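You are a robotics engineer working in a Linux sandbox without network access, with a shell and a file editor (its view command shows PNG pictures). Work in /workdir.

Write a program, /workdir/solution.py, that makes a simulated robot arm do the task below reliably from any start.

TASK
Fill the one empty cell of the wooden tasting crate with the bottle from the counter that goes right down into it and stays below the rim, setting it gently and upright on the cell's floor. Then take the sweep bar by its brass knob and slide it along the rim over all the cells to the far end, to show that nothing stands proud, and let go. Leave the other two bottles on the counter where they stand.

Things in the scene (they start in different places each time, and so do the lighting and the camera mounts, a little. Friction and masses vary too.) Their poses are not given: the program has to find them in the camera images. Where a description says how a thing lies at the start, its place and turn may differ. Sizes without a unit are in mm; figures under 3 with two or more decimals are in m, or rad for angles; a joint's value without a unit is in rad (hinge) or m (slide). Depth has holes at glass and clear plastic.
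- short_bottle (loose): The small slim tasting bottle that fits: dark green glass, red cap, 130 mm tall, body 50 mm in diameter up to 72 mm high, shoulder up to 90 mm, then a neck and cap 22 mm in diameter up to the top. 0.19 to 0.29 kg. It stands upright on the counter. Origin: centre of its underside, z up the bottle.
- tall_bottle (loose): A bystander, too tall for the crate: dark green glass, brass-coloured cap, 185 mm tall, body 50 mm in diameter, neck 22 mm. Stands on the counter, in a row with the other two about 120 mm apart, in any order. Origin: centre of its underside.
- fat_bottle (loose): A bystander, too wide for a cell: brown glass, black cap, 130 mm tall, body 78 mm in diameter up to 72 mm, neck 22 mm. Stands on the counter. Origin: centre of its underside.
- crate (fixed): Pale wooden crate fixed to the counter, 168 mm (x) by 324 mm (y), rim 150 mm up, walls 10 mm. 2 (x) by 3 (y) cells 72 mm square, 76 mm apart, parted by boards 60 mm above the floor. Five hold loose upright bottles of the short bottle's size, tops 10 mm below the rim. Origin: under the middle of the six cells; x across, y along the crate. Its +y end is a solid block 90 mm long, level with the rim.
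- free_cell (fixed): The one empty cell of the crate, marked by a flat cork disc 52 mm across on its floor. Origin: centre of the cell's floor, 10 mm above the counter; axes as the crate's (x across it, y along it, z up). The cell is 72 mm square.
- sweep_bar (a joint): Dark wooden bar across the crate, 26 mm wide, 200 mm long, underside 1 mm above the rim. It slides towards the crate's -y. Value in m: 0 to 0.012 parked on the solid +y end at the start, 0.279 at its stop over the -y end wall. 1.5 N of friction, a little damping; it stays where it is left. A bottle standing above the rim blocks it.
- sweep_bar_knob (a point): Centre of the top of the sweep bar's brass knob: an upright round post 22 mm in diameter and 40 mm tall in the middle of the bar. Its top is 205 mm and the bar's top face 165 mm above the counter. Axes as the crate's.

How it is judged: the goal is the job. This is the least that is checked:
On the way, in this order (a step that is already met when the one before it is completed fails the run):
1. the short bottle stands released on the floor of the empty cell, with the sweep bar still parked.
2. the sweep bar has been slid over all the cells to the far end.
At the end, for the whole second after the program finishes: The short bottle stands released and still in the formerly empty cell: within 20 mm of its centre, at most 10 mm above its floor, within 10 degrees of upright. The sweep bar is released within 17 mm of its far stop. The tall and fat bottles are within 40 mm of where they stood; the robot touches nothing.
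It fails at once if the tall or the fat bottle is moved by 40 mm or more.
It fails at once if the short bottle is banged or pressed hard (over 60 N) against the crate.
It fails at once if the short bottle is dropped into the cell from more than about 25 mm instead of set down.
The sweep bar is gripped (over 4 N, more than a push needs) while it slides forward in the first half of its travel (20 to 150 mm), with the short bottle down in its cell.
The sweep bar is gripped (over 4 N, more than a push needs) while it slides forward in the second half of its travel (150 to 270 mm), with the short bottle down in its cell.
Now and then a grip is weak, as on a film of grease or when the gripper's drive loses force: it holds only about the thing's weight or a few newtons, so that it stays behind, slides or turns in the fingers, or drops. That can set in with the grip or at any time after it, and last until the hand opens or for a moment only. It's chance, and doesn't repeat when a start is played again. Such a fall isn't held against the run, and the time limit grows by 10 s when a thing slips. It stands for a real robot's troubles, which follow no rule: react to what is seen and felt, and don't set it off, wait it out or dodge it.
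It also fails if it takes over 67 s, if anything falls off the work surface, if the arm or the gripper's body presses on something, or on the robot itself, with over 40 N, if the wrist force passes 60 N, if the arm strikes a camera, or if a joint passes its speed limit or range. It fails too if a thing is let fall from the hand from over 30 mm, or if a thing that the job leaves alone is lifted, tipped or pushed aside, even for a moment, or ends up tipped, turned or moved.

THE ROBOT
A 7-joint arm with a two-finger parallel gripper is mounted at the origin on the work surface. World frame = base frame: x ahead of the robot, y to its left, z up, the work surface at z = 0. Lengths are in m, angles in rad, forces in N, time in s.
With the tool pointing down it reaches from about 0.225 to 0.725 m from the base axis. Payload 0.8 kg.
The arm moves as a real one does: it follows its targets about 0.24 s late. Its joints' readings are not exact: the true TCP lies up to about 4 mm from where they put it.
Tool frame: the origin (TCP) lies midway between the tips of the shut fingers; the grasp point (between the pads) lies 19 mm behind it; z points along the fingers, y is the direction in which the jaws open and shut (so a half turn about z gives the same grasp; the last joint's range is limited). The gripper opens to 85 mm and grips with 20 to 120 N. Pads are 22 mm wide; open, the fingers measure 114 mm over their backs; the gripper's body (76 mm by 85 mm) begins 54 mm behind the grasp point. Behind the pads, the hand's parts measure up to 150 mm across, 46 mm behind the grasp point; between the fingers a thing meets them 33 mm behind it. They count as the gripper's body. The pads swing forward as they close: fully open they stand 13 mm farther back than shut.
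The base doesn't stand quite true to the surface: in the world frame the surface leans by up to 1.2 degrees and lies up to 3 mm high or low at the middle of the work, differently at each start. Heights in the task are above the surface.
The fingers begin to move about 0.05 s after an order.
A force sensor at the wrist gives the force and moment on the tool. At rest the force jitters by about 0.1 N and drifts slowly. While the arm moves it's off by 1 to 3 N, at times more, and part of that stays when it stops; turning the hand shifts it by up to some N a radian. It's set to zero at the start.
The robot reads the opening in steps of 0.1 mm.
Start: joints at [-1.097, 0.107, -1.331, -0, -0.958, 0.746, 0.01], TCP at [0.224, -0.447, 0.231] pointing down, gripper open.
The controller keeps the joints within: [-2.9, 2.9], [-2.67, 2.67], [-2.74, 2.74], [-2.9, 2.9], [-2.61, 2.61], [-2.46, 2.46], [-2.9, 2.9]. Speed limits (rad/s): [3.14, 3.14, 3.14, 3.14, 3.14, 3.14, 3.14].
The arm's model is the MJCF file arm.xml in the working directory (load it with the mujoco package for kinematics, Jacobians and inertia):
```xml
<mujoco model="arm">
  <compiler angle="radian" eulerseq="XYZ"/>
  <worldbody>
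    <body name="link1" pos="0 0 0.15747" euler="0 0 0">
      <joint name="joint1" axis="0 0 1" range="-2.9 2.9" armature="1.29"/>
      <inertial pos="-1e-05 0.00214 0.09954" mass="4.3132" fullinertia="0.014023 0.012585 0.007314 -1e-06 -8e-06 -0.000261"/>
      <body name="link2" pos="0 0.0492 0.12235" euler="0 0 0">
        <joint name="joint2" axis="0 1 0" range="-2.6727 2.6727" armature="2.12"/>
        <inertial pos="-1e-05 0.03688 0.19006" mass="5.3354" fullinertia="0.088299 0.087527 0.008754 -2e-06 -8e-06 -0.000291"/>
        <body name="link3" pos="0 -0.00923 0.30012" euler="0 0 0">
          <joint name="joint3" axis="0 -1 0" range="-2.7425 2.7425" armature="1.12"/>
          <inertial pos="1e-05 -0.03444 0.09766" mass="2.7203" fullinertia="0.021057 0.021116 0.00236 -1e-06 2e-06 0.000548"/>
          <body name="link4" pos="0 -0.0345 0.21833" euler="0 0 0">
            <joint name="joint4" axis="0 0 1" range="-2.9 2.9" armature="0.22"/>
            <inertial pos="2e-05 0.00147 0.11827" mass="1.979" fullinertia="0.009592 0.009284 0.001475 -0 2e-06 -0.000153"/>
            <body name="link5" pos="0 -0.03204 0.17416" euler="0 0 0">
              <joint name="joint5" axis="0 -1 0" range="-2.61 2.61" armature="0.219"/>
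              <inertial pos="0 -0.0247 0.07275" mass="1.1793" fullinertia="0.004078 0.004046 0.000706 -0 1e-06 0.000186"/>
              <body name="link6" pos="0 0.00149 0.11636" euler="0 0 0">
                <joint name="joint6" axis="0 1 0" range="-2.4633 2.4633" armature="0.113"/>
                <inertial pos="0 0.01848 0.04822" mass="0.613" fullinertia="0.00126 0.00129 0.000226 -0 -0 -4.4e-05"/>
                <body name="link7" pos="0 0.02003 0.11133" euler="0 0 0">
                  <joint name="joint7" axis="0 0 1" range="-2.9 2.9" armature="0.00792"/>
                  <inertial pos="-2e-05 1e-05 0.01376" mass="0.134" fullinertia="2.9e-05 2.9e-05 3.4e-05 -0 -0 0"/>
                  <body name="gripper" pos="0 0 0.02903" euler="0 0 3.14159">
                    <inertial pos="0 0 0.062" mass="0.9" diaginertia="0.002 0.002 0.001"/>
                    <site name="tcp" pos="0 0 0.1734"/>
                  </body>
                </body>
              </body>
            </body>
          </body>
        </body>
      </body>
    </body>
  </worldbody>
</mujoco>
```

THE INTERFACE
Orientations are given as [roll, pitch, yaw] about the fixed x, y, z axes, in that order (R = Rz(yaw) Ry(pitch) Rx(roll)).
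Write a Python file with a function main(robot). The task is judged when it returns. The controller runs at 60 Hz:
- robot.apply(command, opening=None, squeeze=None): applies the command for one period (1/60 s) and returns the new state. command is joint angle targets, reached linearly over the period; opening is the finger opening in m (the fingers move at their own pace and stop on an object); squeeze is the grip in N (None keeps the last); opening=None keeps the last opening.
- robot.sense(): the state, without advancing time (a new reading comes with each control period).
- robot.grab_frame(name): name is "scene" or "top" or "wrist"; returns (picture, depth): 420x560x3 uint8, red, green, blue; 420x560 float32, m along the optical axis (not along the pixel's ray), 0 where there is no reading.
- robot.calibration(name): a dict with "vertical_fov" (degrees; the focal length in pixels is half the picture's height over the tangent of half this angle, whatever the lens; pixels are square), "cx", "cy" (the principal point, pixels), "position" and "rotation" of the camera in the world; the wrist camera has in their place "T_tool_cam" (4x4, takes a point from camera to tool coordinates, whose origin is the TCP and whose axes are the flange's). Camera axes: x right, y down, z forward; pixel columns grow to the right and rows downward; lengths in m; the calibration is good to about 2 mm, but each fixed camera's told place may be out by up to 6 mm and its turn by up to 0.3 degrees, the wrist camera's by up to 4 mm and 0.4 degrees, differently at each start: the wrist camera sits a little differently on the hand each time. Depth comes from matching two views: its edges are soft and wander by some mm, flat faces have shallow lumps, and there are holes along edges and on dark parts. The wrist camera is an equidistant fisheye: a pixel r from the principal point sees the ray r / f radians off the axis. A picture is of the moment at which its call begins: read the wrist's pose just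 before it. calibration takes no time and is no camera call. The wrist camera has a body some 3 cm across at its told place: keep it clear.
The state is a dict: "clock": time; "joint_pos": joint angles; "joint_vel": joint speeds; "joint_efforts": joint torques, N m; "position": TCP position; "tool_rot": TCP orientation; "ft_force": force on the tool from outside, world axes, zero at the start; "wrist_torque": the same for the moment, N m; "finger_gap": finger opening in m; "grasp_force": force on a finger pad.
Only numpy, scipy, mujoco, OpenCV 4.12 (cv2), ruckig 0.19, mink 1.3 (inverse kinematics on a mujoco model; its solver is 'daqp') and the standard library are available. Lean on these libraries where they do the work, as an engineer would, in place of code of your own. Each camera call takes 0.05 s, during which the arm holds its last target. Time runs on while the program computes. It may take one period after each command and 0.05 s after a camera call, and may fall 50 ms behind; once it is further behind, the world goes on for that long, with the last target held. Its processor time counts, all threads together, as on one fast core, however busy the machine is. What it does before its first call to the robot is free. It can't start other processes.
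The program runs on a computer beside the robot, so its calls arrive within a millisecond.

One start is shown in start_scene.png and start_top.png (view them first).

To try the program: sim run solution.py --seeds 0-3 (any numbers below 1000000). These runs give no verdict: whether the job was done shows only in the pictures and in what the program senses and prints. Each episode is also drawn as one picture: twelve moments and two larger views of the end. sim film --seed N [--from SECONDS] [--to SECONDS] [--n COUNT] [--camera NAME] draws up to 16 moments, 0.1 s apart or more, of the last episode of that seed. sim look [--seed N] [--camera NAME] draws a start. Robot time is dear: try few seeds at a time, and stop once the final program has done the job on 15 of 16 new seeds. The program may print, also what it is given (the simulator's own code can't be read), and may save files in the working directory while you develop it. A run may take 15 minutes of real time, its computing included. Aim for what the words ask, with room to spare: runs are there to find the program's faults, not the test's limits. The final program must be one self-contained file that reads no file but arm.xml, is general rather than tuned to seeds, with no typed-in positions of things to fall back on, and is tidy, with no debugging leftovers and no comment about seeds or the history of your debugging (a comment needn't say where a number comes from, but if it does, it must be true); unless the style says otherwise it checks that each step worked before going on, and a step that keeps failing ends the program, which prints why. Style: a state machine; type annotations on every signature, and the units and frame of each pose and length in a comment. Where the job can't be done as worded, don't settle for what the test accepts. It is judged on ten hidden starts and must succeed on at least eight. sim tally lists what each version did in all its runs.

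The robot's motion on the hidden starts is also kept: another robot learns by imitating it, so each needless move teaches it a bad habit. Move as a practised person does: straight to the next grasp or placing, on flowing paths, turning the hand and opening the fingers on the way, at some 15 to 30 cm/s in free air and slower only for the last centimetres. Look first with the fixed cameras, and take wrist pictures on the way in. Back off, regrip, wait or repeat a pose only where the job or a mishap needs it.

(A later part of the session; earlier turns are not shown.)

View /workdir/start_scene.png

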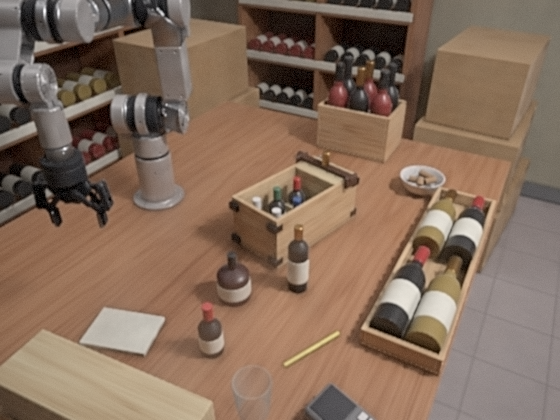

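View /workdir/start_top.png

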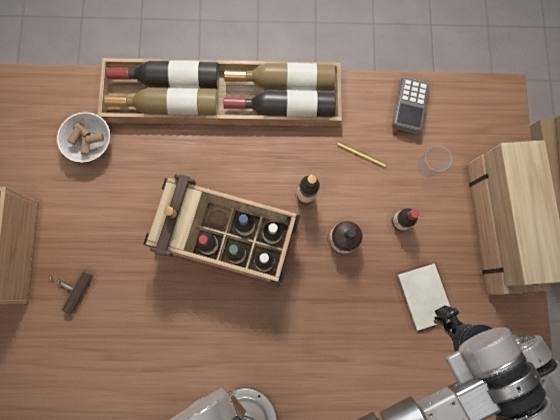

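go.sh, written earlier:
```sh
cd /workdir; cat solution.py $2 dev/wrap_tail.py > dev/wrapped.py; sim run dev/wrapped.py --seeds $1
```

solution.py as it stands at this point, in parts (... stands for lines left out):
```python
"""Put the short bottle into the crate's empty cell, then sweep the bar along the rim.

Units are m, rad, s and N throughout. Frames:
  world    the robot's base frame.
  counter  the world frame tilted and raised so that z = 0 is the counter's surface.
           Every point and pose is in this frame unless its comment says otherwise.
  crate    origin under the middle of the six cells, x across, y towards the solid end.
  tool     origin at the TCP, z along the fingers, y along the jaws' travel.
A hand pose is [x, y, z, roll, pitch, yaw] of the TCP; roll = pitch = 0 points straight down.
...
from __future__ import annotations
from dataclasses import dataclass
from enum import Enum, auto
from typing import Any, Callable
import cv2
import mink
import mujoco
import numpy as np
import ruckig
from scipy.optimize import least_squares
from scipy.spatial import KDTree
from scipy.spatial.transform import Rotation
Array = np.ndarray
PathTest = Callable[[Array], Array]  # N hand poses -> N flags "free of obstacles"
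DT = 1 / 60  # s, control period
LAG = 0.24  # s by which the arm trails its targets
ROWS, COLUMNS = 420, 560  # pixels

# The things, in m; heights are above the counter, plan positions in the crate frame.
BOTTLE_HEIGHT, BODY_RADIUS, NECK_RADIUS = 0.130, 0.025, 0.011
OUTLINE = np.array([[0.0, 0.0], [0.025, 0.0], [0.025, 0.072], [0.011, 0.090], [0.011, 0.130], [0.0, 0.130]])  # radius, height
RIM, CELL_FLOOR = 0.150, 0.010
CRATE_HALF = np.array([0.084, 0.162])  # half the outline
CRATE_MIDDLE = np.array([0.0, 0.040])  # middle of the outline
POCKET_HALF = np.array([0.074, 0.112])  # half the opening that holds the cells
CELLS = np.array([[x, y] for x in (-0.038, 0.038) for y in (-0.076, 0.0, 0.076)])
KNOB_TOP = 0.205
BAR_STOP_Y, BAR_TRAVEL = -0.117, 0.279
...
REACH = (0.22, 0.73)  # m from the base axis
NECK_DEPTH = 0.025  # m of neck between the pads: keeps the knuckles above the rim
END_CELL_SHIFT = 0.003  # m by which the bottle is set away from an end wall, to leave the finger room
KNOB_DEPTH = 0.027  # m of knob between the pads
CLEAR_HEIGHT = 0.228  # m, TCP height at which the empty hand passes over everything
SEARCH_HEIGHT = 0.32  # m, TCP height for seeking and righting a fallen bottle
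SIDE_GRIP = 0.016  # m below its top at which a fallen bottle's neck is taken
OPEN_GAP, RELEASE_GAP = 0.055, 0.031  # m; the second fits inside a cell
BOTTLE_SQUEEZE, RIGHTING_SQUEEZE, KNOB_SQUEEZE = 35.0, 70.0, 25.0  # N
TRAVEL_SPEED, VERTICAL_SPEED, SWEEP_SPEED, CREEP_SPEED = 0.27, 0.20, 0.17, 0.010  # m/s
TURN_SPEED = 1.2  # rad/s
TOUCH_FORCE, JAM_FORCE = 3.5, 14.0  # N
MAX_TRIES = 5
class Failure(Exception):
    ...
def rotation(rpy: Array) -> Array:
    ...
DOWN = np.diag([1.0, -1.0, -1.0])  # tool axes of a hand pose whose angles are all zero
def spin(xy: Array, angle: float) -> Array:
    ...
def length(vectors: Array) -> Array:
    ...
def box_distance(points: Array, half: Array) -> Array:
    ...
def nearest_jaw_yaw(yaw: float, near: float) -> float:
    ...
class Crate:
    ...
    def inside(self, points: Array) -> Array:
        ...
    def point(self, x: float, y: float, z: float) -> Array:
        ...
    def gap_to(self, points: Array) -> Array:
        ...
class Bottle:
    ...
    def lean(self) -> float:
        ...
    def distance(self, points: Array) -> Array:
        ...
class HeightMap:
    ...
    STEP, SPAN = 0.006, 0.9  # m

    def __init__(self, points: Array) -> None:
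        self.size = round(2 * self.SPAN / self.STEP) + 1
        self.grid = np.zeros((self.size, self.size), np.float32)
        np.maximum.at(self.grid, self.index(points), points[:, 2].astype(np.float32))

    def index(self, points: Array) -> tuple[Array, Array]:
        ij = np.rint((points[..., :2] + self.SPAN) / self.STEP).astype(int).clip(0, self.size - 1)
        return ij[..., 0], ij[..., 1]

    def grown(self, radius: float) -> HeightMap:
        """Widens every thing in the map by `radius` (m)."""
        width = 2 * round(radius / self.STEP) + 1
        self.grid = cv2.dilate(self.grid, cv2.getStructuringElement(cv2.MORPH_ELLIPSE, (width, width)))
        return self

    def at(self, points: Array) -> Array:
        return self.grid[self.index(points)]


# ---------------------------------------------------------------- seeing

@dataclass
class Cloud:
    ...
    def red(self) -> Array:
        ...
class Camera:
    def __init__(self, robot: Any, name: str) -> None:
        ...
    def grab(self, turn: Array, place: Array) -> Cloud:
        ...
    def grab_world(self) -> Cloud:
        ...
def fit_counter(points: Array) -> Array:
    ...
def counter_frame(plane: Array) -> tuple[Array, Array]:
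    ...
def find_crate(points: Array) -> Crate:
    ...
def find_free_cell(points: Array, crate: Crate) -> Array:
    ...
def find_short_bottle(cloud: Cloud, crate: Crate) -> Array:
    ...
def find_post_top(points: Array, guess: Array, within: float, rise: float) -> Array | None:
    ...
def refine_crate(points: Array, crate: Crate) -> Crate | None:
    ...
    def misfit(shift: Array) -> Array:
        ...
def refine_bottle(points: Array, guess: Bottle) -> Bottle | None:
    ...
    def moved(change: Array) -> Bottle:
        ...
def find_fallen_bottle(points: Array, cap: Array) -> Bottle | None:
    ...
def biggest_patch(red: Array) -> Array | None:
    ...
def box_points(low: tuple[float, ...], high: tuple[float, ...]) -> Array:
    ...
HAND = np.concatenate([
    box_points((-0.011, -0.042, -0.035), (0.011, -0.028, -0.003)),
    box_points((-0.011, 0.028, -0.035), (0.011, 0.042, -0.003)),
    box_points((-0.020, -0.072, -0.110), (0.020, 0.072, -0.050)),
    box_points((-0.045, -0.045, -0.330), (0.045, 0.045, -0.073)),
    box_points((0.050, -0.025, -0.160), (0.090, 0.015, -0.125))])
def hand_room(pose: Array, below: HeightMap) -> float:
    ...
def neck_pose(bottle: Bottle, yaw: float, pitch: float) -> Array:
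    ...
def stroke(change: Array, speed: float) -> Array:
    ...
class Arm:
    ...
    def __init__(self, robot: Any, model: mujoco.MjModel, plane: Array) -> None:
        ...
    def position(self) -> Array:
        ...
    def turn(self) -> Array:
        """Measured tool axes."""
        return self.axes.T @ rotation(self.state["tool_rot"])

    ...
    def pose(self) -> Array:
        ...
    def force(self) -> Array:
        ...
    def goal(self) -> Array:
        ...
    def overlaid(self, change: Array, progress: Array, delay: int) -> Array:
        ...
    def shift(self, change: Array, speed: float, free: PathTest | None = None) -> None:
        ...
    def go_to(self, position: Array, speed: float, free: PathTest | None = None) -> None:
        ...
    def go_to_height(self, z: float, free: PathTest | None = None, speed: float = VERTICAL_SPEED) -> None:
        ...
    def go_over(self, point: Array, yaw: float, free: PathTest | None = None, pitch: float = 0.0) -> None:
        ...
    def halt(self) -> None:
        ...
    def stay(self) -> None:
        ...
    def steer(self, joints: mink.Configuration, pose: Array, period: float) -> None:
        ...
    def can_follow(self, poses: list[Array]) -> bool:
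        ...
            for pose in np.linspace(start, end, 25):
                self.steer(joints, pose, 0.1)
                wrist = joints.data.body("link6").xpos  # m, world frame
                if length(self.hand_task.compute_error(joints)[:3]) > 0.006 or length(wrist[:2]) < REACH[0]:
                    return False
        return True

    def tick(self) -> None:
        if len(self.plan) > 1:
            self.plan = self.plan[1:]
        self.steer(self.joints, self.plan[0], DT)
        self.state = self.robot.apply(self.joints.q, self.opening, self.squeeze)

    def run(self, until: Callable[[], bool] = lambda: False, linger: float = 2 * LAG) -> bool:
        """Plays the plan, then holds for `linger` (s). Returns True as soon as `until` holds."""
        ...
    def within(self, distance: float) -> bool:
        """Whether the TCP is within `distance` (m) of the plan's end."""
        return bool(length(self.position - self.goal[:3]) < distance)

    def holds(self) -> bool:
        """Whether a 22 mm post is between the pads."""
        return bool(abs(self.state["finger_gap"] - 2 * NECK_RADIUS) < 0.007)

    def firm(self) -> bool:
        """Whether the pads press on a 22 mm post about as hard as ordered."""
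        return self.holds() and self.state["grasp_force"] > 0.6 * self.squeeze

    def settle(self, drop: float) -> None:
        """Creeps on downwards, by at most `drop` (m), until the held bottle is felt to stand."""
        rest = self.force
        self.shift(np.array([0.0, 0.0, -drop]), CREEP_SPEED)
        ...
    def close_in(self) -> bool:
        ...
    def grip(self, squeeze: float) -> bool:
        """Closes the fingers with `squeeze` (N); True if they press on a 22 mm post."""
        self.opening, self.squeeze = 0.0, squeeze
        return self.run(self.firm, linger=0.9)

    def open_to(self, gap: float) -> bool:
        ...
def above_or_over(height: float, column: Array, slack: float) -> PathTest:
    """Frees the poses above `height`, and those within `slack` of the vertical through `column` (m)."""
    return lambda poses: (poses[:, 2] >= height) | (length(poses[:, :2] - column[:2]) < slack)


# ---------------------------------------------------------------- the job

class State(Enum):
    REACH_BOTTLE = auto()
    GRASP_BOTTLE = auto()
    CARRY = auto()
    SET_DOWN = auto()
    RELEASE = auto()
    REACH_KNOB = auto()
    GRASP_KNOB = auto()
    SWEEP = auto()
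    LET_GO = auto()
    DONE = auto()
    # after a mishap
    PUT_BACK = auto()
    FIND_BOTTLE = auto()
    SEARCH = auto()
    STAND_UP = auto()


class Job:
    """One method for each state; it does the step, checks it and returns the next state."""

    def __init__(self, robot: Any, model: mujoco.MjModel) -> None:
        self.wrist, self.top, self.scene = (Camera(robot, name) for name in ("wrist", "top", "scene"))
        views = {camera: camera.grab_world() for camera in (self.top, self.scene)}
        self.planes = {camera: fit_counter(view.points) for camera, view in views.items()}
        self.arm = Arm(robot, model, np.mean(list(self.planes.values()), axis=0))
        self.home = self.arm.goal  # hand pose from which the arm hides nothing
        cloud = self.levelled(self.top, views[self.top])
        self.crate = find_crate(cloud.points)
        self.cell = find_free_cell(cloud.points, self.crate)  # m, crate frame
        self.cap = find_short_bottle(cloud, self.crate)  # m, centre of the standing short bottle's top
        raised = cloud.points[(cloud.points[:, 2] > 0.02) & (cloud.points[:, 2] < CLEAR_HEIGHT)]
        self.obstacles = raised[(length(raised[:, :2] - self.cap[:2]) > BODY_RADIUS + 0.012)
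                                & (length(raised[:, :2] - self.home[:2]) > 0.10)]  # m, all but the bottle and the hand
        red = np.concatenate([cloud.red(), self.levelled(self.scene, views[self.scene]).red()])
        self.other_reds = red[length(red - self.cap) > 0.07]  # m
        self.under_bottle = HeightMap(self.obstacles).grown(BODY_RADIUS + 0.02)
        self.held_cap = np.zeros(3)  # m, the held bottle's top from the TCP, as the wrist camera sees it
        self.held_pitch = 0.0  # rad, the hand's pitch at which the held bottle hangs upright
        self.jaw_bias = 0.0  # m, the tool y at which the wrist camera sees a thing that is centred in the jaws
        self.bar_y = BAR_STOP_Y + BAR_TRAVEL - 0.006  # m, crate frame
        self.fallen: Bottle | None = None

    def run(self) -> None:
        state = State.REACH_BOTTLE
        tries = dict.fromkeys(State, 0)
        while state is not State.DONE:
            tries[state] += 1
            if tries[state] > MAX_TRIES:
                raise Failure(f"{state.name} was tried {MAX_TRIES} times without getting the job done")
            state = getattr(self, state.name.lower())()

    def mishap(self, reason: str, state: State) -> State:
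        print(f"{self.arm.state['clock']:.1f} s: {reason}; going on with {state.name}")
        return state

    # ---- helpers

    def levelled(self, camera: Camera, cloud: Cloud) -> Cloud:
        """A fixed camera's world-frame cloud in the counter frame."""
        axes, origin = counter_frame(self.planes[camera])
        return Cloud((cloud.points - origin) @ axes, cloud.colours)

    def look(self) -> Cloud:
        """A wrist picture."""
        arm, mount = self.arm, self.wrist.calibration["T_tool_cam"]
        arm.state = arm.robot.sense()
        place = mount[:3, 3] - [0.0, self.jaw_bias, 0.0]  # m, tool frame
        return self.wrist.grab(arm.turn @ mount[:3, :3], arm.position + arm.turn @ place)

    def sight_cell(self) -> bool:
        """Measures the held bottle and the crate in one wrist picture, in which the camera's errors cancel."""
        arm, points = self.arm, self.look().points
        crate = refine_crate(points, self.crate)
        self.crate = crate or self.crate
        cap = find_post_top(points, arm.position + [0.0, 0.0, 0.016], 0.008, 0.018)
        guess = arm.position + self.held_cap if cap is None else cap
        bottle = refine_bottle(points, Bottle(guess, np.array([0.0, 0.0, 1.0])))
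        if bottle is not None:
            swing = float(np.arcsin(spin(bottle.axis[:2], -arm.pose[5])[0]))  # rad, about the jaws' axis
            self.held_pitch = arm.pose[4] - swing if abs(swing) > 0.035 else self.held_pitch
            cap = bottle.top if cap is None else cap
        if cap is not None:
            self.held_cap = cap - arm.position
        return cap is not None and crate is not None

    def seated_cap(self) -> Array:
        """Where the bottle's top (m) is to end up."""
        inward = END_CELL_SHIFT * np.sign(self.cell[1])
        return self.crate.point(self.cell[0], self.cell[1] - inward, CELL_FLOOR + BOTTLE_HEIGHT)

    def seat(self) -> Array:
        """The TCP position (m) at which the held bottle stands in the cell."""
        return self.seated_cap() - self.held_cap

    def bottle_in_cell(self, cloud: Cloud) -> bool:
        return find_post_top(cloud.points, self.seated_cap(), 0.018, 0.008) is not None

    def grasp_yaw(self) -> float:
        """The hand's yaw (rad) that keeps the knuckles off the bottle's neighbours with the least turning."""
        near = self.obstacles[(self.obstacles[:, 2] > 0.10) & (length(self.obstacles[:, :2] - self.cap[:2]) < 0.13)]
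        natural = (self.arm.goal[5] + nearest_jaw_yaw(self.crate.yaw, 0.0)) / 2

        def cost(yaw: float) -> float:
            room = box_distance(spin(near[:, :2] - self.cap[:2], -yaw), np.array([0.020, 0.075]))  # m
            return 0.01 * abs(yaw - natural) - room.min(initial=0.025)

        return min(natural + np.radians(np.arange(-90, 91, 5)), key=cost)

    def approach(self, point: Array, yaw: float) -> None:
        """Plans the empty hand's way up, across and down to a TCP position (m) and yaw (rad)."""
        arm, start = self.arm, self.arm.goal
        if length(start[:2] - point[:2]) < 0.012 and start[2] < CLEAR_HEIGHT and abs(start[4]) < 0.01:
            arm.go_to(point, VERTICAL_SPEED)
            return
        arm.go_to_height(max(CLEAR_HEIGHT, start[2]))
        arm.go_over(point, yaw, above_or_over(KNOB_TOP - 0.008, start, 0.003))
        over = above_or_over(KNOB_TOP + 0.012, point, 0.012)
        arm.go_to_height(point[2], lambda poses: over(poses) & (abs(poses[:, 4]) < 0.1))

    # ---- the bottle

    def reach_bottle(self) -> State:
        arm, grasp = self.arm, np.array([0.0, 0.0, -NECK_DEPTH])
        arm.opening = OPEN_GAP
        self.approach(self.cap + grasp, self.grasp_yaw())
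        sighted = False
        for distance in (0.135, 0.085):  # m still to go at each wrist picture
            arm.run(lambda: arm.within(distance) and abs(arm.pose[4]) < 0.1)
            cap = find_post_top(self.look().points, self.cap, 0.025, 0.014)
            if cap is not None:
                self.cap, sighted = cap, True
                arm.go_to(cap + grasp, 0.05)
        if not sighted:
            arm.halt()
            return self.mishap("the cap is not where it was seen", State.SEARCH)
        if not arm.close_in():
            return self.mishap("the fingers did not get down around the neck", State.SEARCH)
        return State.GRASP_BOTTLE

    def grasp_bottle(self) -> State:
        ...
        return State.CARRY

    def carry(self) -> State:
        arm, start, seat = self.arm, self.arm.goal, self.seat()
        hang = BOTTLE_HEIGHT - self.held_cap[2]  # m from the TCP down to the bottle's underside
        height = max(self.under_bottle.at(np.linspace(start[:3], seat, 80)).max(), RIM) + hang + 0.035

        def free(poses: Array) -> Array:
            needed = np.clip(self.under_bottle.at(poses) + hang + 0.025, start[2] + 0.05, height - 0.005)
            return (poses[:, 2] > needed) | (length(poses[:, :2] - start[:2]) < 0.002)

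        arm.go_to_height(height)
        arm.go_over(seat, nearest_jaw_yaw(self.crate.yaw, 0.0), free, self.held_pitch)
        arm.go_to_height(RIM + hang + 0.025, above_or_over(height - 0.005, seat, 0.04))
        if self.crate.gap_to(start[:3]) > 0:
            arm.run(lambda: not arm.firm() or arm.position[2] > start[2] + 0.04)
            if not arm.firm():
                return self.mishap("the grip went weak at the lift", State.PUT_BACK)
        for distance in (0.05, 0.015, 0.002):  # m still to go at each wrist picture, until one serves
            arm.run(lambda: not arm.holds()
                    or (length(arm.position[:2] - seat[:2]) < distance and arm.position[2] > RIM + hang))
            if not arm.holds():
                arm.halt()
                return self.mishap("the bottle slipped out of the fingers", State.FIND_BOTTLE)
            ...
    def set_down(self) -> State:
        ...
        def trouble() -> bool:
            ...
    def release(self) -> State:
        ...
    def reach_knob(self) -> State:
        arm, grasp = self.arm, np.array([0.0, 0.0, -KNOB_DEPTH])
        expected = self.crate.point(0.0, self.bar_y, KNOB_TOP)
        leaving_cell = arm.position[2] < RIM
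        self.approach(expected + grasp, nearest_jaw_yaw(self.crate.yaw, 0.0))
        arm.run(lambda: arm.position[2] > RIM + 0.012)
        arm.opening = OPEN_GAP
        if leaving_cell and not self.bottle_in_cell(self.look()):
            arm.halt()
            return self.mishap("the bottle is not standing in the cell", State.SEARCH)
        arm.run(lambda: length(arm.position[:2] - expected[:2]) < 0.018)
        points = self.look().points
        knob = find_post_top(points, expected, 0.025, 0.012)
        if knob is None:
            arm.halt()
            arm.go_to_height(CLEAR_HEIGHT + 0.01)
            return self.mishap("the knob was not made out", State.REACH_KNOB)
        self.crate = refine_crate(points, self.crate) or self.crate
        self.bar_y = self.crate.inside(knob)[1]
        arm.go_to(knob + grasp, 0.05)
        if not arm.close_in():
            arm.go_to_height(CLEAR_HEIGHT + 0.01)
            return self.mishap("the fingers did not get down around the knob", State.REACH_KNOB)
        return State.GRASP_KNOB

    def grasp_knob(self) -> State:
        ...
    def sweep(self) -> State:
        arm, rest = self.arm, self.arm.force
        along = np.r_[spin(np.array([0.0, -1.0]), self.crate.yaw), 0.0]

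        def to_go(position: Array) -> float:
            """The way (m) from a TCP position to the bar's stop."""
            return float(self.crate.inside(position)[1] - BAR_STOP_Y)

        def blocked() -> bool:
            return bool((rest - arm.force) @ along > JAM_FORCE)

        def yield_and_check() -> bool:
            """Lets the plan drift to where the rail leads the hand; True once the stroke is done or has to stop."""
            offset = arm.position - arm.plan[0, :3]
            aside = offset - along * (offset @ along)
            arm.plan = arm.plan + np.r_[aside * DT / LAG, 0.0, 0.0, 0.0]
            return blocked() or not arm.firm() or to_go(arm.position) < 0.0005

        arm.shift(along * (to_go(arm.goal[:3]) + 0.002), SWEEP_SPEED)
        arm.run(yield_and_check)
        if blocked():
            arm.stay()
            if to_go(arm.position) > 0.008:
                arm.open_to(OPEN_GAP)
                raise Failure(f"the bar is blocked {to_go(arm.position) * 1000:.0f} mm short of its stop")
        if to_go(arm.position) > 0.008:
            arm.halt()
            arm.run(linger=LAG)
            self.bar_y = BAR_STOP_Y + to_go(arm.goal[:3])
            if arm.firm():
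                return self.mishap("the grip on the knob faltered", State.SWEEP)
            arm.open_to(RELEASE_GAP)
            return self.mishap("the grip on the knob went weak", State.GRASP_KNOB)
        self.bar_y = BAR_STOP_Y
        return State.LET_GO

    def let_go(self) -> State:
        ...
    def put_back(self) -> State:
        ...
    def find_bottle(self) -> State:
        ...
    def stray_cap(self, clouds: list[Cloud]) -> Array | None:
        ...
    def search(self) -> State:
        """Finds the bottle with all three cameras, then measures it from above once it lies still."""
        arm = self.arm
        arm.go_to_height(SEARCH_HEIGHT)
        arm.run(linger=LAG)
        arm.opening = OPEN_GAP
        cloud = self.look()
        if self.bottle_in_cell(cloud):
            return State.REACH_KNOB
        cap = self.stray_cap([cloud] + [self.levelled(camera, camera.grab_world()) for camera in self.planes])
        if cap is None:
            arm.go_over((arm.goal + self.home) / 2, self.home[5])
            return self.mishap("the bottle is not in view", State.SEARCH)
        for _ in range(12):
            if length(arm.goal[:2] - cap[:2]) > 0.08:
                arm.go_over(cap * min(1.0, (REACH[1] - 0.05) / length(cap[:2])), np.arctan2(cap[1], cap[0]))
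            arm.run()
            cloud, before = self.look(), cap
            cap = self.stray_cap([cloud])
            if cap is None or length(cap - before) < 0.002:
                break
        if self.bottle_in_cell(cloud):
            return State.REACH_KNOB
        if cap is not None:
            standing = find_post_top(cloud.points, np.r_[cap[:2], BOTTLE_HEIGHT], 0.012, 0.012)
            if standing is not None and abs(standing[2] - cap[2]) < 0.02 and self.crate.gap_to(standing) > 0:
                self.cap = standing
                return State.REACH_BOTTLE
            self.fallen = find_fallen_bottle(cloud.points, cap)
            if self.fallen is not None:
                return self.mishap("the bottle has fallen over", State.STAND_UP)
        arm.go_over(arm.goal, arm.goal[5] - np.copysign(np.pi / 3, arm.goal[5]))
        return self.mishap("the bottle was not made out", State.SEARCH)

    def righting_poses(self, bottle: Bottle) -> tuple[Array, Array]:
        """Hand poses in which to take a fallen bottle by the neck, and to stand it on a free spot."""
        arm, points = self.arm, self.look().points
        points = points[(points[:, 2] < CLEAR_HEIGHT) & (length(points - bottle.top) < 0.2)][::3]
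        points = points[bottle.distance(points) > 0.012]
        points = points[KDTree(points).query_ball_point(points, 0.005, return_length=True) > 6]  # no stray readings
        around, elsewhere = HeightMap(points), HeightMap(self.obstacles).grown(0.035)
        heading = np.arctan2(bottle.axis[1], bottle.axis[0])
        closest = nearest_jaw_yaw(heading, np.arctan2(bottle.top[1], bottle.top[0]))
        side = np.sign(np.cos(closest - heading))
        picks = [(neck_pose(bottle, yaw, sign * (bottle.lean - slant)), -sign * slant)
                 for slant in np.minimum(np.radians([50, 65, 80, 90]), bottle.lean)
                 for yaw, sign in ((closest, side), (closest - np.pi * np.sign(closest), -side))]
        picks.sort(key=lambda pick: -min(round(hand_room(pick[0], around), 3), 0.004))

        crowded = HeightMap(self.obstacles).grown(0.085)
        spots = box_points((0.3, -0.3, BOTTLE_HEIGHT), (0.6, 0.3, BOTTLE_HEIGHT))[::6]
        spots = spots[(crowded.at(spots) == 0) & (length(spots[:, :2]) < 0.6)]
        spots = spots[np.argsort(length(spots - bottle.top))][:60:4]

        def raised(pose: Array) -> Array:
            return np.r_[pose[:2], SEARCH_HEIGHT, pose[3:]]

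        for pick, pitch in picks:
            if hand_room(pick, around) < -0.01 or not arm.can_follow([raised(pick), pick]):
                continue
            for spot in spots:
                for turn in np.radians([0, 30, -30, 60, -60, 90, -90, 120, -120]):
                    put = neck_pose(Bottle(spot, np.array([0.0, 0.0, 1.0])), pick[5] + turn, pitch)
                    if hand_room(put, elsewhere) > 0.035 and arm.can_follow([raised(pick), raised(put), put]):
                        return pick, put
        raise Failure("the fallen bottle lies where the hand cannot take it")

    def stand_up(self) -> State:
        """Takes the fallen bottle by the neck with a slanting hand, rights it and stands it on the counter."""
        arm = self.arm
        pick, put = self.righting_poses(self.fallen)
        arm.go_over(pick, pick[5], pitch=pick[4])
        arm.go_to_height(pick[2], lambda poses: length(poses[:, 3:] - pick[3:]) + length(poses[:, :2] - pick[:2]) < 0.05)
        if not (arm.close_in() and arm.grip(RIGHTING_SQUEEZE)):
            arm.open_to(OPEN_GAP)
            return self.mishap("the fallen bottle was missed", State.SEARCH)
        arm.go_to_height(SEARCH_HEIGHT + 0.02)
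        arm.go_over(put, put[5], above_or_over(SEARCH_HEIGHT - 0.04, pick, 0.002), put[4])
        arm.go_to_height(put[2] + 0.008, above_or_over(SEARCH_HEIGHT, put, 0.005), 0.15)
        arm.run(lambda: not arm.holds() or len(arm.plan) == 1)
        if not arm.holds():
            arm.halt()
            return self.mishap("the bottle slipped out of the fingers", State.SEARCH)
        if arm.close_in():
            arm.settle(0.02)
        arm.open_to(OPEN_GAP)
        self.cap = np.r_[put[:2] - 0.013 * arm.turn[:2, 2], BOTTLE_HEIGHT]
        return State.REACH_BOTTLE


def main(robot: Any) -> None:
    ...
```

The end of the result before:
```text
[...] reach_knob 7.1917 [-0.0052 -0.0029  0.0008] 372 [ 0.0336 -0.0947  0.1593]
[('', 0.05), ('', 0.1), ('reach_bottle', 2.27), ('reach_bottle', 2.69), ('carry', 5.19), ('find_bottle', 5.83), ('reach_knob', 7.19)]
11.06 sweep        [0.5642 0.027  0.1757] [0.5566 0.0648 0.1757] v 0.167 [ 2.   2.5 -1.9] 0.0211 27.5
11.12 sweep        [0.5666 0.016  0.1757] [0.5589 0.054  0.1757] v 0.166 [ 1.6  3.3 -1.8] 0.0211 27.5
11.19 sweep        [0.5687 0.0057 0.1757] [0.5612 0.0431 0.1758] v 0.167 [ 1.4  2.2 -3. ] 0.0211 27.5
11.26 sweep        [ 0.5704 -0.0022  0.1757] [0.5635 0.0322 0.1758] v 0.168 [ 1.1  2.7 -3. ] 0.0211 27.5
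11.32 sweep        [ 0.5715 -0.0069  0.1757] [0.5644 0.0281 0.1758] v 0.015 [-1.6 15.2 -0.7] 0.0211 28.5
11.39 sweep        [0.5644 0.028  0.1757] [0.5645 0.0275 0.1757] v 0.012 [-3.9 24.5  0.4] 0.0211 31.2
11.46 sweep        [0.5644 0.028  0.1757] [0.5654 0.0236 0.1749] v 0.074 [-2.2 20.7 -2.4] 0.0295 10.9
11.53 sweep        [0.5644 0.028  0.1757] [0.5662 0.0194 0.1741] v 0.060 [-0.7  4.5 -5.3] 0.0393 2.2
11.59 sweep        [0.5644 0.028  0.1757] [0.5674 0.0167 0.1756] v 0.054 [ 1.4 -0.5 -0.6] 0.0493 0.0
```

```bash
cd /workdir; python - <<'E'
s=open('solution.py').read()
def rep(a,b):
    global s
    assert s.count(a)==1,(s.count(a),a)
    s=s.replace(a,b)
rep('''        return find_post_top(cloud.points, self.seated_cap(), 0.018, 0.008) is not None
''','''        """Whether a cap shows at the seated height over the cell, with no red standing proud of it."""
        seated, red = self.seated_cap(), cloud.red()
        proud = (length(red[:, :2] - seated[:2]) < 0.07) & (red[:, 2] > seated[2] + 0.008)
        return proud.sum() < 30 and find_post_top(cloud.points, seated, 0.018, 0.008) is not None
''')
rep("return self.run(self.firm, linger=0.9)","return self.run(self.firm, linger=0.6)")
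rep('''            return blocked() or not arm.firm() or to_go(arm.position) < 0.0005
''','''            return blocked() or not arm.firm(0.3) or to_go(arm.position) < 0.0005
''')
rep('''    def firm(self) -> bool:
        """Whether the pads press on a 22 mm post about as hard as ordered."""
        return self.holds() and self.state["grasp_force"] > 0.6 * self.squeeze''','''    def firm(self, share: float = 0.6) -> bool:
        """Whether the pads press on a 22 mm post with at least this share of the ordered squeeze."""
        return self.holds() and self.state["grasp_force"] > share * self.squeeze''')
rep('''        if blocked():
            arm.stay()
            if to_go(arm.position) > 0.008:
                arm.open_to(OPEN_GAP)
                raise Failure(f"the bar is blocked {to_go(arm.position) * 1000:.0f} mm short of its stop")
        if to_go(arm.position) > 0.008:
            arm.halt()
            arm.run(linger=LAG)
            self.bar_y = BAR_STOP_Y + to_go(arm.goal[:3])
            if arm.firm():
                return self.mishap("the grip on the knob faltered", State.SWEEP)
            arm.open_to(RELEASE_GAP)
            return self.mishap("the grip on the knob went weak", State.GRASP_KNOB)
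        self.bar_y = BAR_STOP_Y
        return State.LET_GO
''','''        left = to_go(arm.position)
        self.bar_y = BAR_STOP_Y + left
        if left < 0.008:
            return State.LET_GO
        arm.stay()
        if blocked():
            arm.open_to(OPEN_GAP)
            raise Failure(f"the bar is blocked {left * 1000:.0f} mm short of its stop")
        arm.run(linger=1.5 * LAG)
        if arm.firm():
            return self.mishap("the grip on the knob faltered", State.SWEEP)
        arm.open_to(RELEASE_GAP)
        return self.mishap("the grip on the knob went weak", State.GRASP_KNOB)
''')
rep('''            arm.halt()
            arm.go_to_height(CLEAR_HEIGHT + 0.01)
''','''            arm.halt()
            self.back_off()
''')
rep('''        if not arm.close_in():
            arm.go_to_height(CLEAR_HEIGHT + 0.01)
''','''        if not arm.close_in():
            self.back_off()
''')
rep('''        arm.go_to_height(CLEAR_HEIGHT + 0.01)
        arm.run(lambda: arm.within(0.003))
''','''        self.back_off()
''')
rep('''    # ---- the bottle
''','''    def back_off(self) -> None:
        """Raises the empty hand clear of the knob."""
        self.arm.go_to_height(CLEAR_HEIGHT + 0.01)
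        self.arm.run(lambda: self.arm.within(0.003))

    # ---- the bottle
''')
rep("(cloud.points[:, 2] > 0.02) &","(cloud.points[:, 2] > 0.008) &")
rep('''        crowded = HeightMap(self.obstacles).grown(0.085)
        spots = box_points((0.3, -0.3, BOTTLE_HEIGHT), (0.6, 0.3, BOTTLE_HEIGHT))[::6]
        spots = spots[(crowded.at(spots) == 0) & (length(spots[:, :2]) < 0.6)]
''','''        crowded = HeightMap(self.obstacles).grown(0.085)
        spots = np.r_[bottle.top[:2], BOTTLE_HEIGHT] + box_points((-0.3, -0.3, 0.0), (0.3, 0.3, 0.0))[::6]
        handy = (spots[:, 0] > REACH[0] + 0.08) & (length(spots[:, :2]) < REACH[1] - 0.13)
        spots = spots[handy & (elsewhere.at(spots) == 0) & (crowded.at(spots) < 0.03)]
''')
rep("the bottle has fallen over","the bottle is not standing on the counter")
rep("Takes the fallen bottle by the neck with a slanting hand","Takes the fallen bottle by the neck")
rep("Hand poses in which to take","Hand poses (m, rad) in which to take")
rep('''        def raised(pose: Array) -> Array:
''','''        def raised(pose: Array) -> Array:
            """The hand pose (m, rad) above `pose` in which the bottle can be swung freely."""
''')
rep('''        def free(poses: Array) -> Array:
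''','''        def free(poses: Array) -> Array:
            """Flags the hand poses (m, rad) in which the bottle rises straight or clears what is below."""
''')
rep('''        def cost(yaw: float) -> float:
''','''        def cost(yaw: float) -> float:
            """Trades turning (rad) against room (m) for the knuckles."""
''')
rep('''    def at(self, points: Array) -> Array:
''','''    def at(self, points: Array) -> Array:
        """The height (m) under each point (m)."""
''')
rep('''    def index(self, points: Array) -> tuple[Array, Array]:
''','''    def index(self, points: Array) -> tuple[Array, Array]:
        """The grid square of each point (m)."""
''')
rep('''    def tick(self) -> None:
''','''    def tick(self) -> None:
        """Orders the plan's next pose and reads the new state."""
''')
rep('''        """Measured tool axes."""''','''        """Measured tool axes, as columns in the counter frame."""''')
rep('''OUTLINE = np.array([[0.0, 0.0], [0.025, 0.0], [0.025, 0.072], [0.011, 0.090], [0.011, 0.130], [0.0, 0.130]])  # radius, height''',
'''# The short bottle's section, as (radius, height above its underside).
OUTLINE = np.array([[0.0, 0.0], [0.025, 0.0], [0.025, 0.072], [0.011, 0.090], [0.011, 0.130], [0.0, 0.130]])''')
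rep("Units are m, rad, s and N throughout. Frames:","Units are m, rad, s and N wherever nothing else is said. Frames:")
open('solution.py','w').write(s)
E
sed -i "s/^MODES=.*/MODES={29935:'crate',29041:'mid',29617:'crate',27896:'crate'}/" dev/drop.py
sh dev/go.sh 14 dev/drop.py | grep -v -e 'release->' -e 'grasp_';  sh dev/go.sh 3-5 dev/drop.py | grep -v -e 'release->' -e 'grasp_'
```

```text
seed 14: ran (33.1 s, 0.32 s of it while the program computed)
  peaks (forces smoothed over 0.04 s; joint_speed as a share of its limit): {'wrist_N': 6.06, 'joint_speed': 0.7}
  printed:
    tag 29935
    3.24 reach_bottle-> pos [ 0.6141 -0.1957  0.1056] F [ 0.2  0.4 -0.4] gap 0.0550 gf 0.0 seat  
    mode crate
    5.14 carry-> pos [ 0.6005 -0.0018  0.2912] F [ 2.   0.4 -2.3] gap 0.0204 gf 34.3 seat  
    dropped [0.597  0.0318 0.2865]
    5.5 s: the bottle slipped out of the fingers; going on with FIND_BOTTLE
    5.47 set_down-> pos [0.5961 0.0411 0.2828] F [-0.1  0.  -0.3] gap 0.0126 gf 0.0 seat [-0.0059  0.0006  0.1686] 
    5.78 find_bottle-> pos [0.5966 0.0413 0.2798] F [0.9 0.2 0.6] gap 0.0403 gf 0.0 seat  
    7.3 s: the bottle is not standing on the counter; going on with STAND_UP
    7.34 search-> pos [0.5966 0.0408 0.32  ] F [ 0.5  0.2 -0.1] gap 0.0550 gf 0.0 seat  
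    Bottle(top=array([0.6036, 0.0004, 0.1768]), axis=array([ 0.0754, -0.411 ,  0.9085])) 0.4311368768812757
    (array([ 0.6024,  0.0069,  0.1493,  0.    ,  0.    , -1.3894]), array([ 0.3965, -0.0088,  0.1022,  0.    , -0.4311, -0.3422])) 0.20829999999999949
    16.18 stand_up-> pos [ 0.3966 -0.009   0.102 ] F [ 0.7 -0.2 -0.1] gap 0.0543 gf 0.0 seat  
    18.33 reach_bottle-> pos [ 0.3967 -0.0091  0.1067] F [ 0.  -0.1 -1. ] gap 0.0550 gf 0.0 seat  
    18.9 s: the grip went weak at the lift; going on with PUT_BACK
    18.88 carry-> pos [ 0.3958 -0.0091  0.1033] F [ 1.4 -0.4 -1.6] gap 0.0209 gf 19.4 seat  
    19.43 put_back-> pos [ 0.3954 -0.0091  0.1036] F [ 1.  -0.2  1.1] gap 0.0213 gf 12.3 seat  
    19.62 find_bottle-> pos [ 0.3944 -0.0087  0.1028] F [ 0.2  0.1 -0.2] gap 0.0394 gf 0.0 seat  
    19.72 reach_bottle-> pos [ 0.3952 -0.0087  0.1033] F [ 0.8 -0.  -0.4] gap 0.0409 gf 0.0 seat  
    21.80 carry-> pos [0.5539 0.0281 0.2857] F [ 2.7  1.1 -2.9] gap 0.0204 gf 34.3 seat  
    23.92 set_down-> pos [0.6006 0.0412 0.1123] F [ 0.2 -0.1  1.4] gap 0.0204 gf 34.8 seat [ 0.0012  0.0001 -0.0003] 
    26.37 reach_knob-> pos [0.5161 0.2554 0.178 ] F [ 0.8 -0.2 -0.2] gap 0.0550 gf 0.0 seat  
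    28.9 s: the grip on the knob went weak; going on with GRASP_KNOB
    28.95 sweep-> pos [0.5334 0.1738 0.1756] F [-0.5 -1.7  0.3] gap 0.0240 gf 0.8 seat  bar 0.0670
    30.68 sweep-> pos [ 0.572  -0.0058  0.1759] F [0.1 0.8 2.3] gap 0.0211 gf 27.4 seat  bar -0.1167
    31.75 let_go-> pos [ 0.5725 -0.0083  0.2353] F [ 1.   0.3 -0.1] gap 0.0550 gf 0.0 seat  
    The bottle stands in its cell and the bar is at the far end.
seed 14 drawn, picture: /workdir/pics/film_46_14.png
1 run
seed 3: ran (32.15 s, 0.33 s of it while the program computed)
  peaks (forces smoothed over 0.04 s; joint_speed as a share of its limit): {'wrist_N': 23.96, 'joint_speed': 0.7}
  printed:
    tag 27896
    2.88 reach_bottle-> pos [ 0.5704 -0.3294  0.108 ] F [ 0.1 -0.5 -0.9] gap 0.0550 gf 0.0 seat  
    mode crate
    dropped [ 0.6404 -0.0528  0.2962]
    5.3 s: the bottle slipped out of the fingers; going on with FIND_BOTTLE
    5.26 carry-> pos [ 0.65   -0.0149  0.2931] F [ 0.4 -1.  -0.3] gap 0.0126 gf 0.0 seat  
    5.56 find_bottle-> pos [0.6604 0.0276 0.2824] F [-0.6  0.4 -1. ] gap 0.0403 gf 0.0 seat  
    8.5 s: the bottle is not standing on the counter; going on with STAND_UP
    8.54 search-> pos [0.571  0.0195 0.3194] F [-1.7  0.1 -0.8] gap 0.0550 gf 0.0 seat  
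    Bottle(top=array([0.5555, 0.026 , 0.1644]), axis=array([-0.7629,  0.3069,  0.569 ])) 0.9654891089935808
    (array([ 0.5689,  0.0207,  0.1423,  0.    , -0.0928, -0.3824]), array([ 0.4349,  0.028 ,  0.1056,  0.    ,  0.8727, -1.9532])) 0.27500000000000036
    16.43 stand_up-> pos [0.4352 0.0285 0.1093] F [-0.4 -1.6 -0.2] gap 0.0541 gf 0.0 seat  
    19.08 reach_bottle-> pos [0.4415 0.026  0.1104] F [ 0.1  0.1 -0.8] gap 0.0550 gf 0.0 seat  
    21.18 carry-> pos [0.6151 0.0318 0.2857] F [ 1.6  1.6 -2. ] gap 0.0204 gf 34.3 seat  
    23.23 set_down-> pos [0.6671 0.0341 0.1159] F [-1.5  0.6  2.5] gap 0.0204 gf 34.9 seat [ 0.0004  0.0006 -0.0002] 
    25.40 reach_knob-> pos [0.6315 0.1893 0.1821] F [-1.5  0.7 -0.6] gap 0.0550 gf 0.0 seat  
    28.0 s: the grip on the knob went weak; going on with GRASP_KNOB
    28.00 sweep-> pos [0.6322 0.1029 0.1797] F [-2.2 -1.7 -1.4] gap 0.0240 gf 0.7 seat  bar 0.0676
    29.77 sweep-> pos [ 0.6311 -0.0814  0.1794] F [ 1.6  1.9 -3.8] gap 0.0210 gf 27.2 seat  bar -0.1166
    30.80 let_go-> pos [ 0.6312 -0.0838  0.235 ] F [-1.7  0.6 -0.3] gap 0.0550 gf 0.0 seat  
    The bottle stands in its cell and the bar is at the far end.
seed 4: ran (14.61 s, 0.23 s of it while the program computed)
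  peaks (forces smoothed over 0.04 s; joint_speed as a share of its limit): {'wrist_N': 3.83, 'joint_speed': 0.17}
  printed:
    tag 29617
    2.77 reach_bottle-> pos [ 0.511  -0.2776  0.1017] F [ 0.8 -0.6  0.2] gap 0.0550 gf 0.0 seat  
    mode crate
    5.29 carry-> pos [ 0.5162 -0.0367  0.3247] F [ 2.9 -0.4 -0.7] gap 0.0205 gf 34.3 seat  
    dropped [ 0.5162 -0.0047  0.3079]
    5.6 s: the bottle slipped out of the fingers; going on with FIND_BOTTLE
    5.62 set_down-> pos [0.5164 0.0056 0.2918] F [ 3.2 -0.9 -0.4] gap 0.0126 gf 0.0 seat [-0.0099 -0.0037  0.1816] 
    5.92 find_bottle-> pos [0.5186 0.0063 0.2888] F [ 3.1 -2.1  0.6] gap 0.0403 gf 0.0 seat  
    7.78 reach_knob-> pos [0.6039 0.2264 0.1738] F [ 3.9 -2.2 -0.2] gap 0.0550 gf 0.0 seat  
    10.4 s: the grip on the knob went weak; going on with GRASP_KNOB
    10.36 sweep-> pos [0.5886 0.1427 0.1707] F [ 3.6 -3.3  1.4] gap 0.0240 gf 0.8 seat  bar 0.0671
    12.11 sweep-> pos [ 0.5558 -0.038   0.171 ] F [ 3.7 -0.3 -0.2] gap 0.0212 gf 27.3 seat  bar -0.1166
    13.19 let_go-> pos [ 0.5554 -0.0405  0.2353] F [ 3.2 -1.2  0.2] gap 0.0550 gf 0.0 seat  
    The bottle stands in its cell and the bar is at the far end.
seed 5: ran (38.18 s, 0.3 s of it while the program computed)
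  peaks (forces smoothed over 0.04 s; joint_speed as a share of its limit): {'wrist_N': 5.95, 'joint_speed': 0.7}
  printed:
    tag 29041
    2.95 reach_bottle-> pos [ 0.4698 -0.151   0.1083] F [ 0.6 -0.1 -0.2] gap 0.0550 gf 0.0 seat  
    mode mid
    dropped [ 0.4947 -0.0696  0.2832]
    4.8 s: the bottle slipped out of the fingers; going on with FIND_BOTTLE
    4.77 carry-> pos [ 0.5049 -0.0316  0.2918] F [-2.8 -0.4 -0.1] gap 0.0126 gf 0.0 seat  
    5.07 find_bottle-> pos [0.5239 0.0386 0.294 ] F [-1.3  1.  -0.3] gap 0.0403 gf 0.0 seat  
    8.5 s: the bottle is not standing on the counter; going on with STAND_UP
    8.47 search-> pos [ 0.3228 -0.0389  0.3196] F [-1.7 -2.  -0.2] gap 0.0550 gf 0.0 seat  
    Bottle(top=array([ 0.3082, -0.035 ,  0.0235]), axis=array([-0.9636,  0.2671, -0.0121])) 1.5828909113174554
    (array([ 0.3259, -0.0399,  0.011 ,  0.    , -0.1866, -0.2704]), array([ 0.3626, -0.0255,  0.1117,  0.    ,  1.3963,  1.824 ])) 0.25
    18.48 stand_up-> pos [ 0.3618 -0.026   0.1078] F [-0.2  1.2 -2.1] gap 0.0543 gf 0.0 seat  
    20.8 s: the cap is not where it was seen; going on with SEARCH
    20.80 reach_bottle-> pos [ 0.3569 -0.0134  0.1872] F [-2.4 -6.1 -0.8] gap 0.0550 gf 0.0 seat  
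    23.13 search-> pos [ 0.359 -0.013  0.32 ] F [-1.1 -5.4 -0.5] gap 0.0550 gf 0.0 seat  
    24.93 reach_bottle-> pos [ 0.3787 -0.0631  0.1088] F [-2.1 -4.3 -0.3] gap 0.0550 gf 0.0 seat  
    27.22 carry-> pos [0.5416 0.1572 0.2845] F [-2.1 -1.  -0.9] gap 0.0202 gf 34.3 seat  
    29.17 set_down-> pos [0.5733 0.2002 0.124 ] F [-3.3 -3.3  0.7] gap 0.0202 gf 34.7 seat [ 0.0001  0.0003 -0.0001] 
    31.38 reach_knob-> pos [0.5244 0.3561 0.1796] F [-1.4 -3.1 -0.7] gap 0.0550 gf 0.0 seat  
    34.0 s: the grip on the knob went weak; going on with GRASP_KNOB
    34.02 sweep-> pos [0.5306 0.2654 0.1777] F [-0.9 -4.3 -1.3] gap 0.0240 gf 0.7 seat  bar 0.0683
    35.78 sweep-> pos [0.5442 0.0809 0.178 ] F [ 0.1 -1.3 -4.4] gap 0.0211 gf 27.6 seat  bar -0.1167
    36.83 let_go-> pos [0.5443 0.0786 0.2352] F [-2.3 -3.1 -0.5] gap 0.0550 gf 0.0 seat  
    The bottle stands in its cell and the bar is at the far end.
seed 3 drawn, picture: /workdir/pics/film_49_3.png
seed 4 drawn, picture: /workdir/pics/film_49_4.png
seed 5 drawn, picture: /workdir/pics/film_49_5.png
3 run
```

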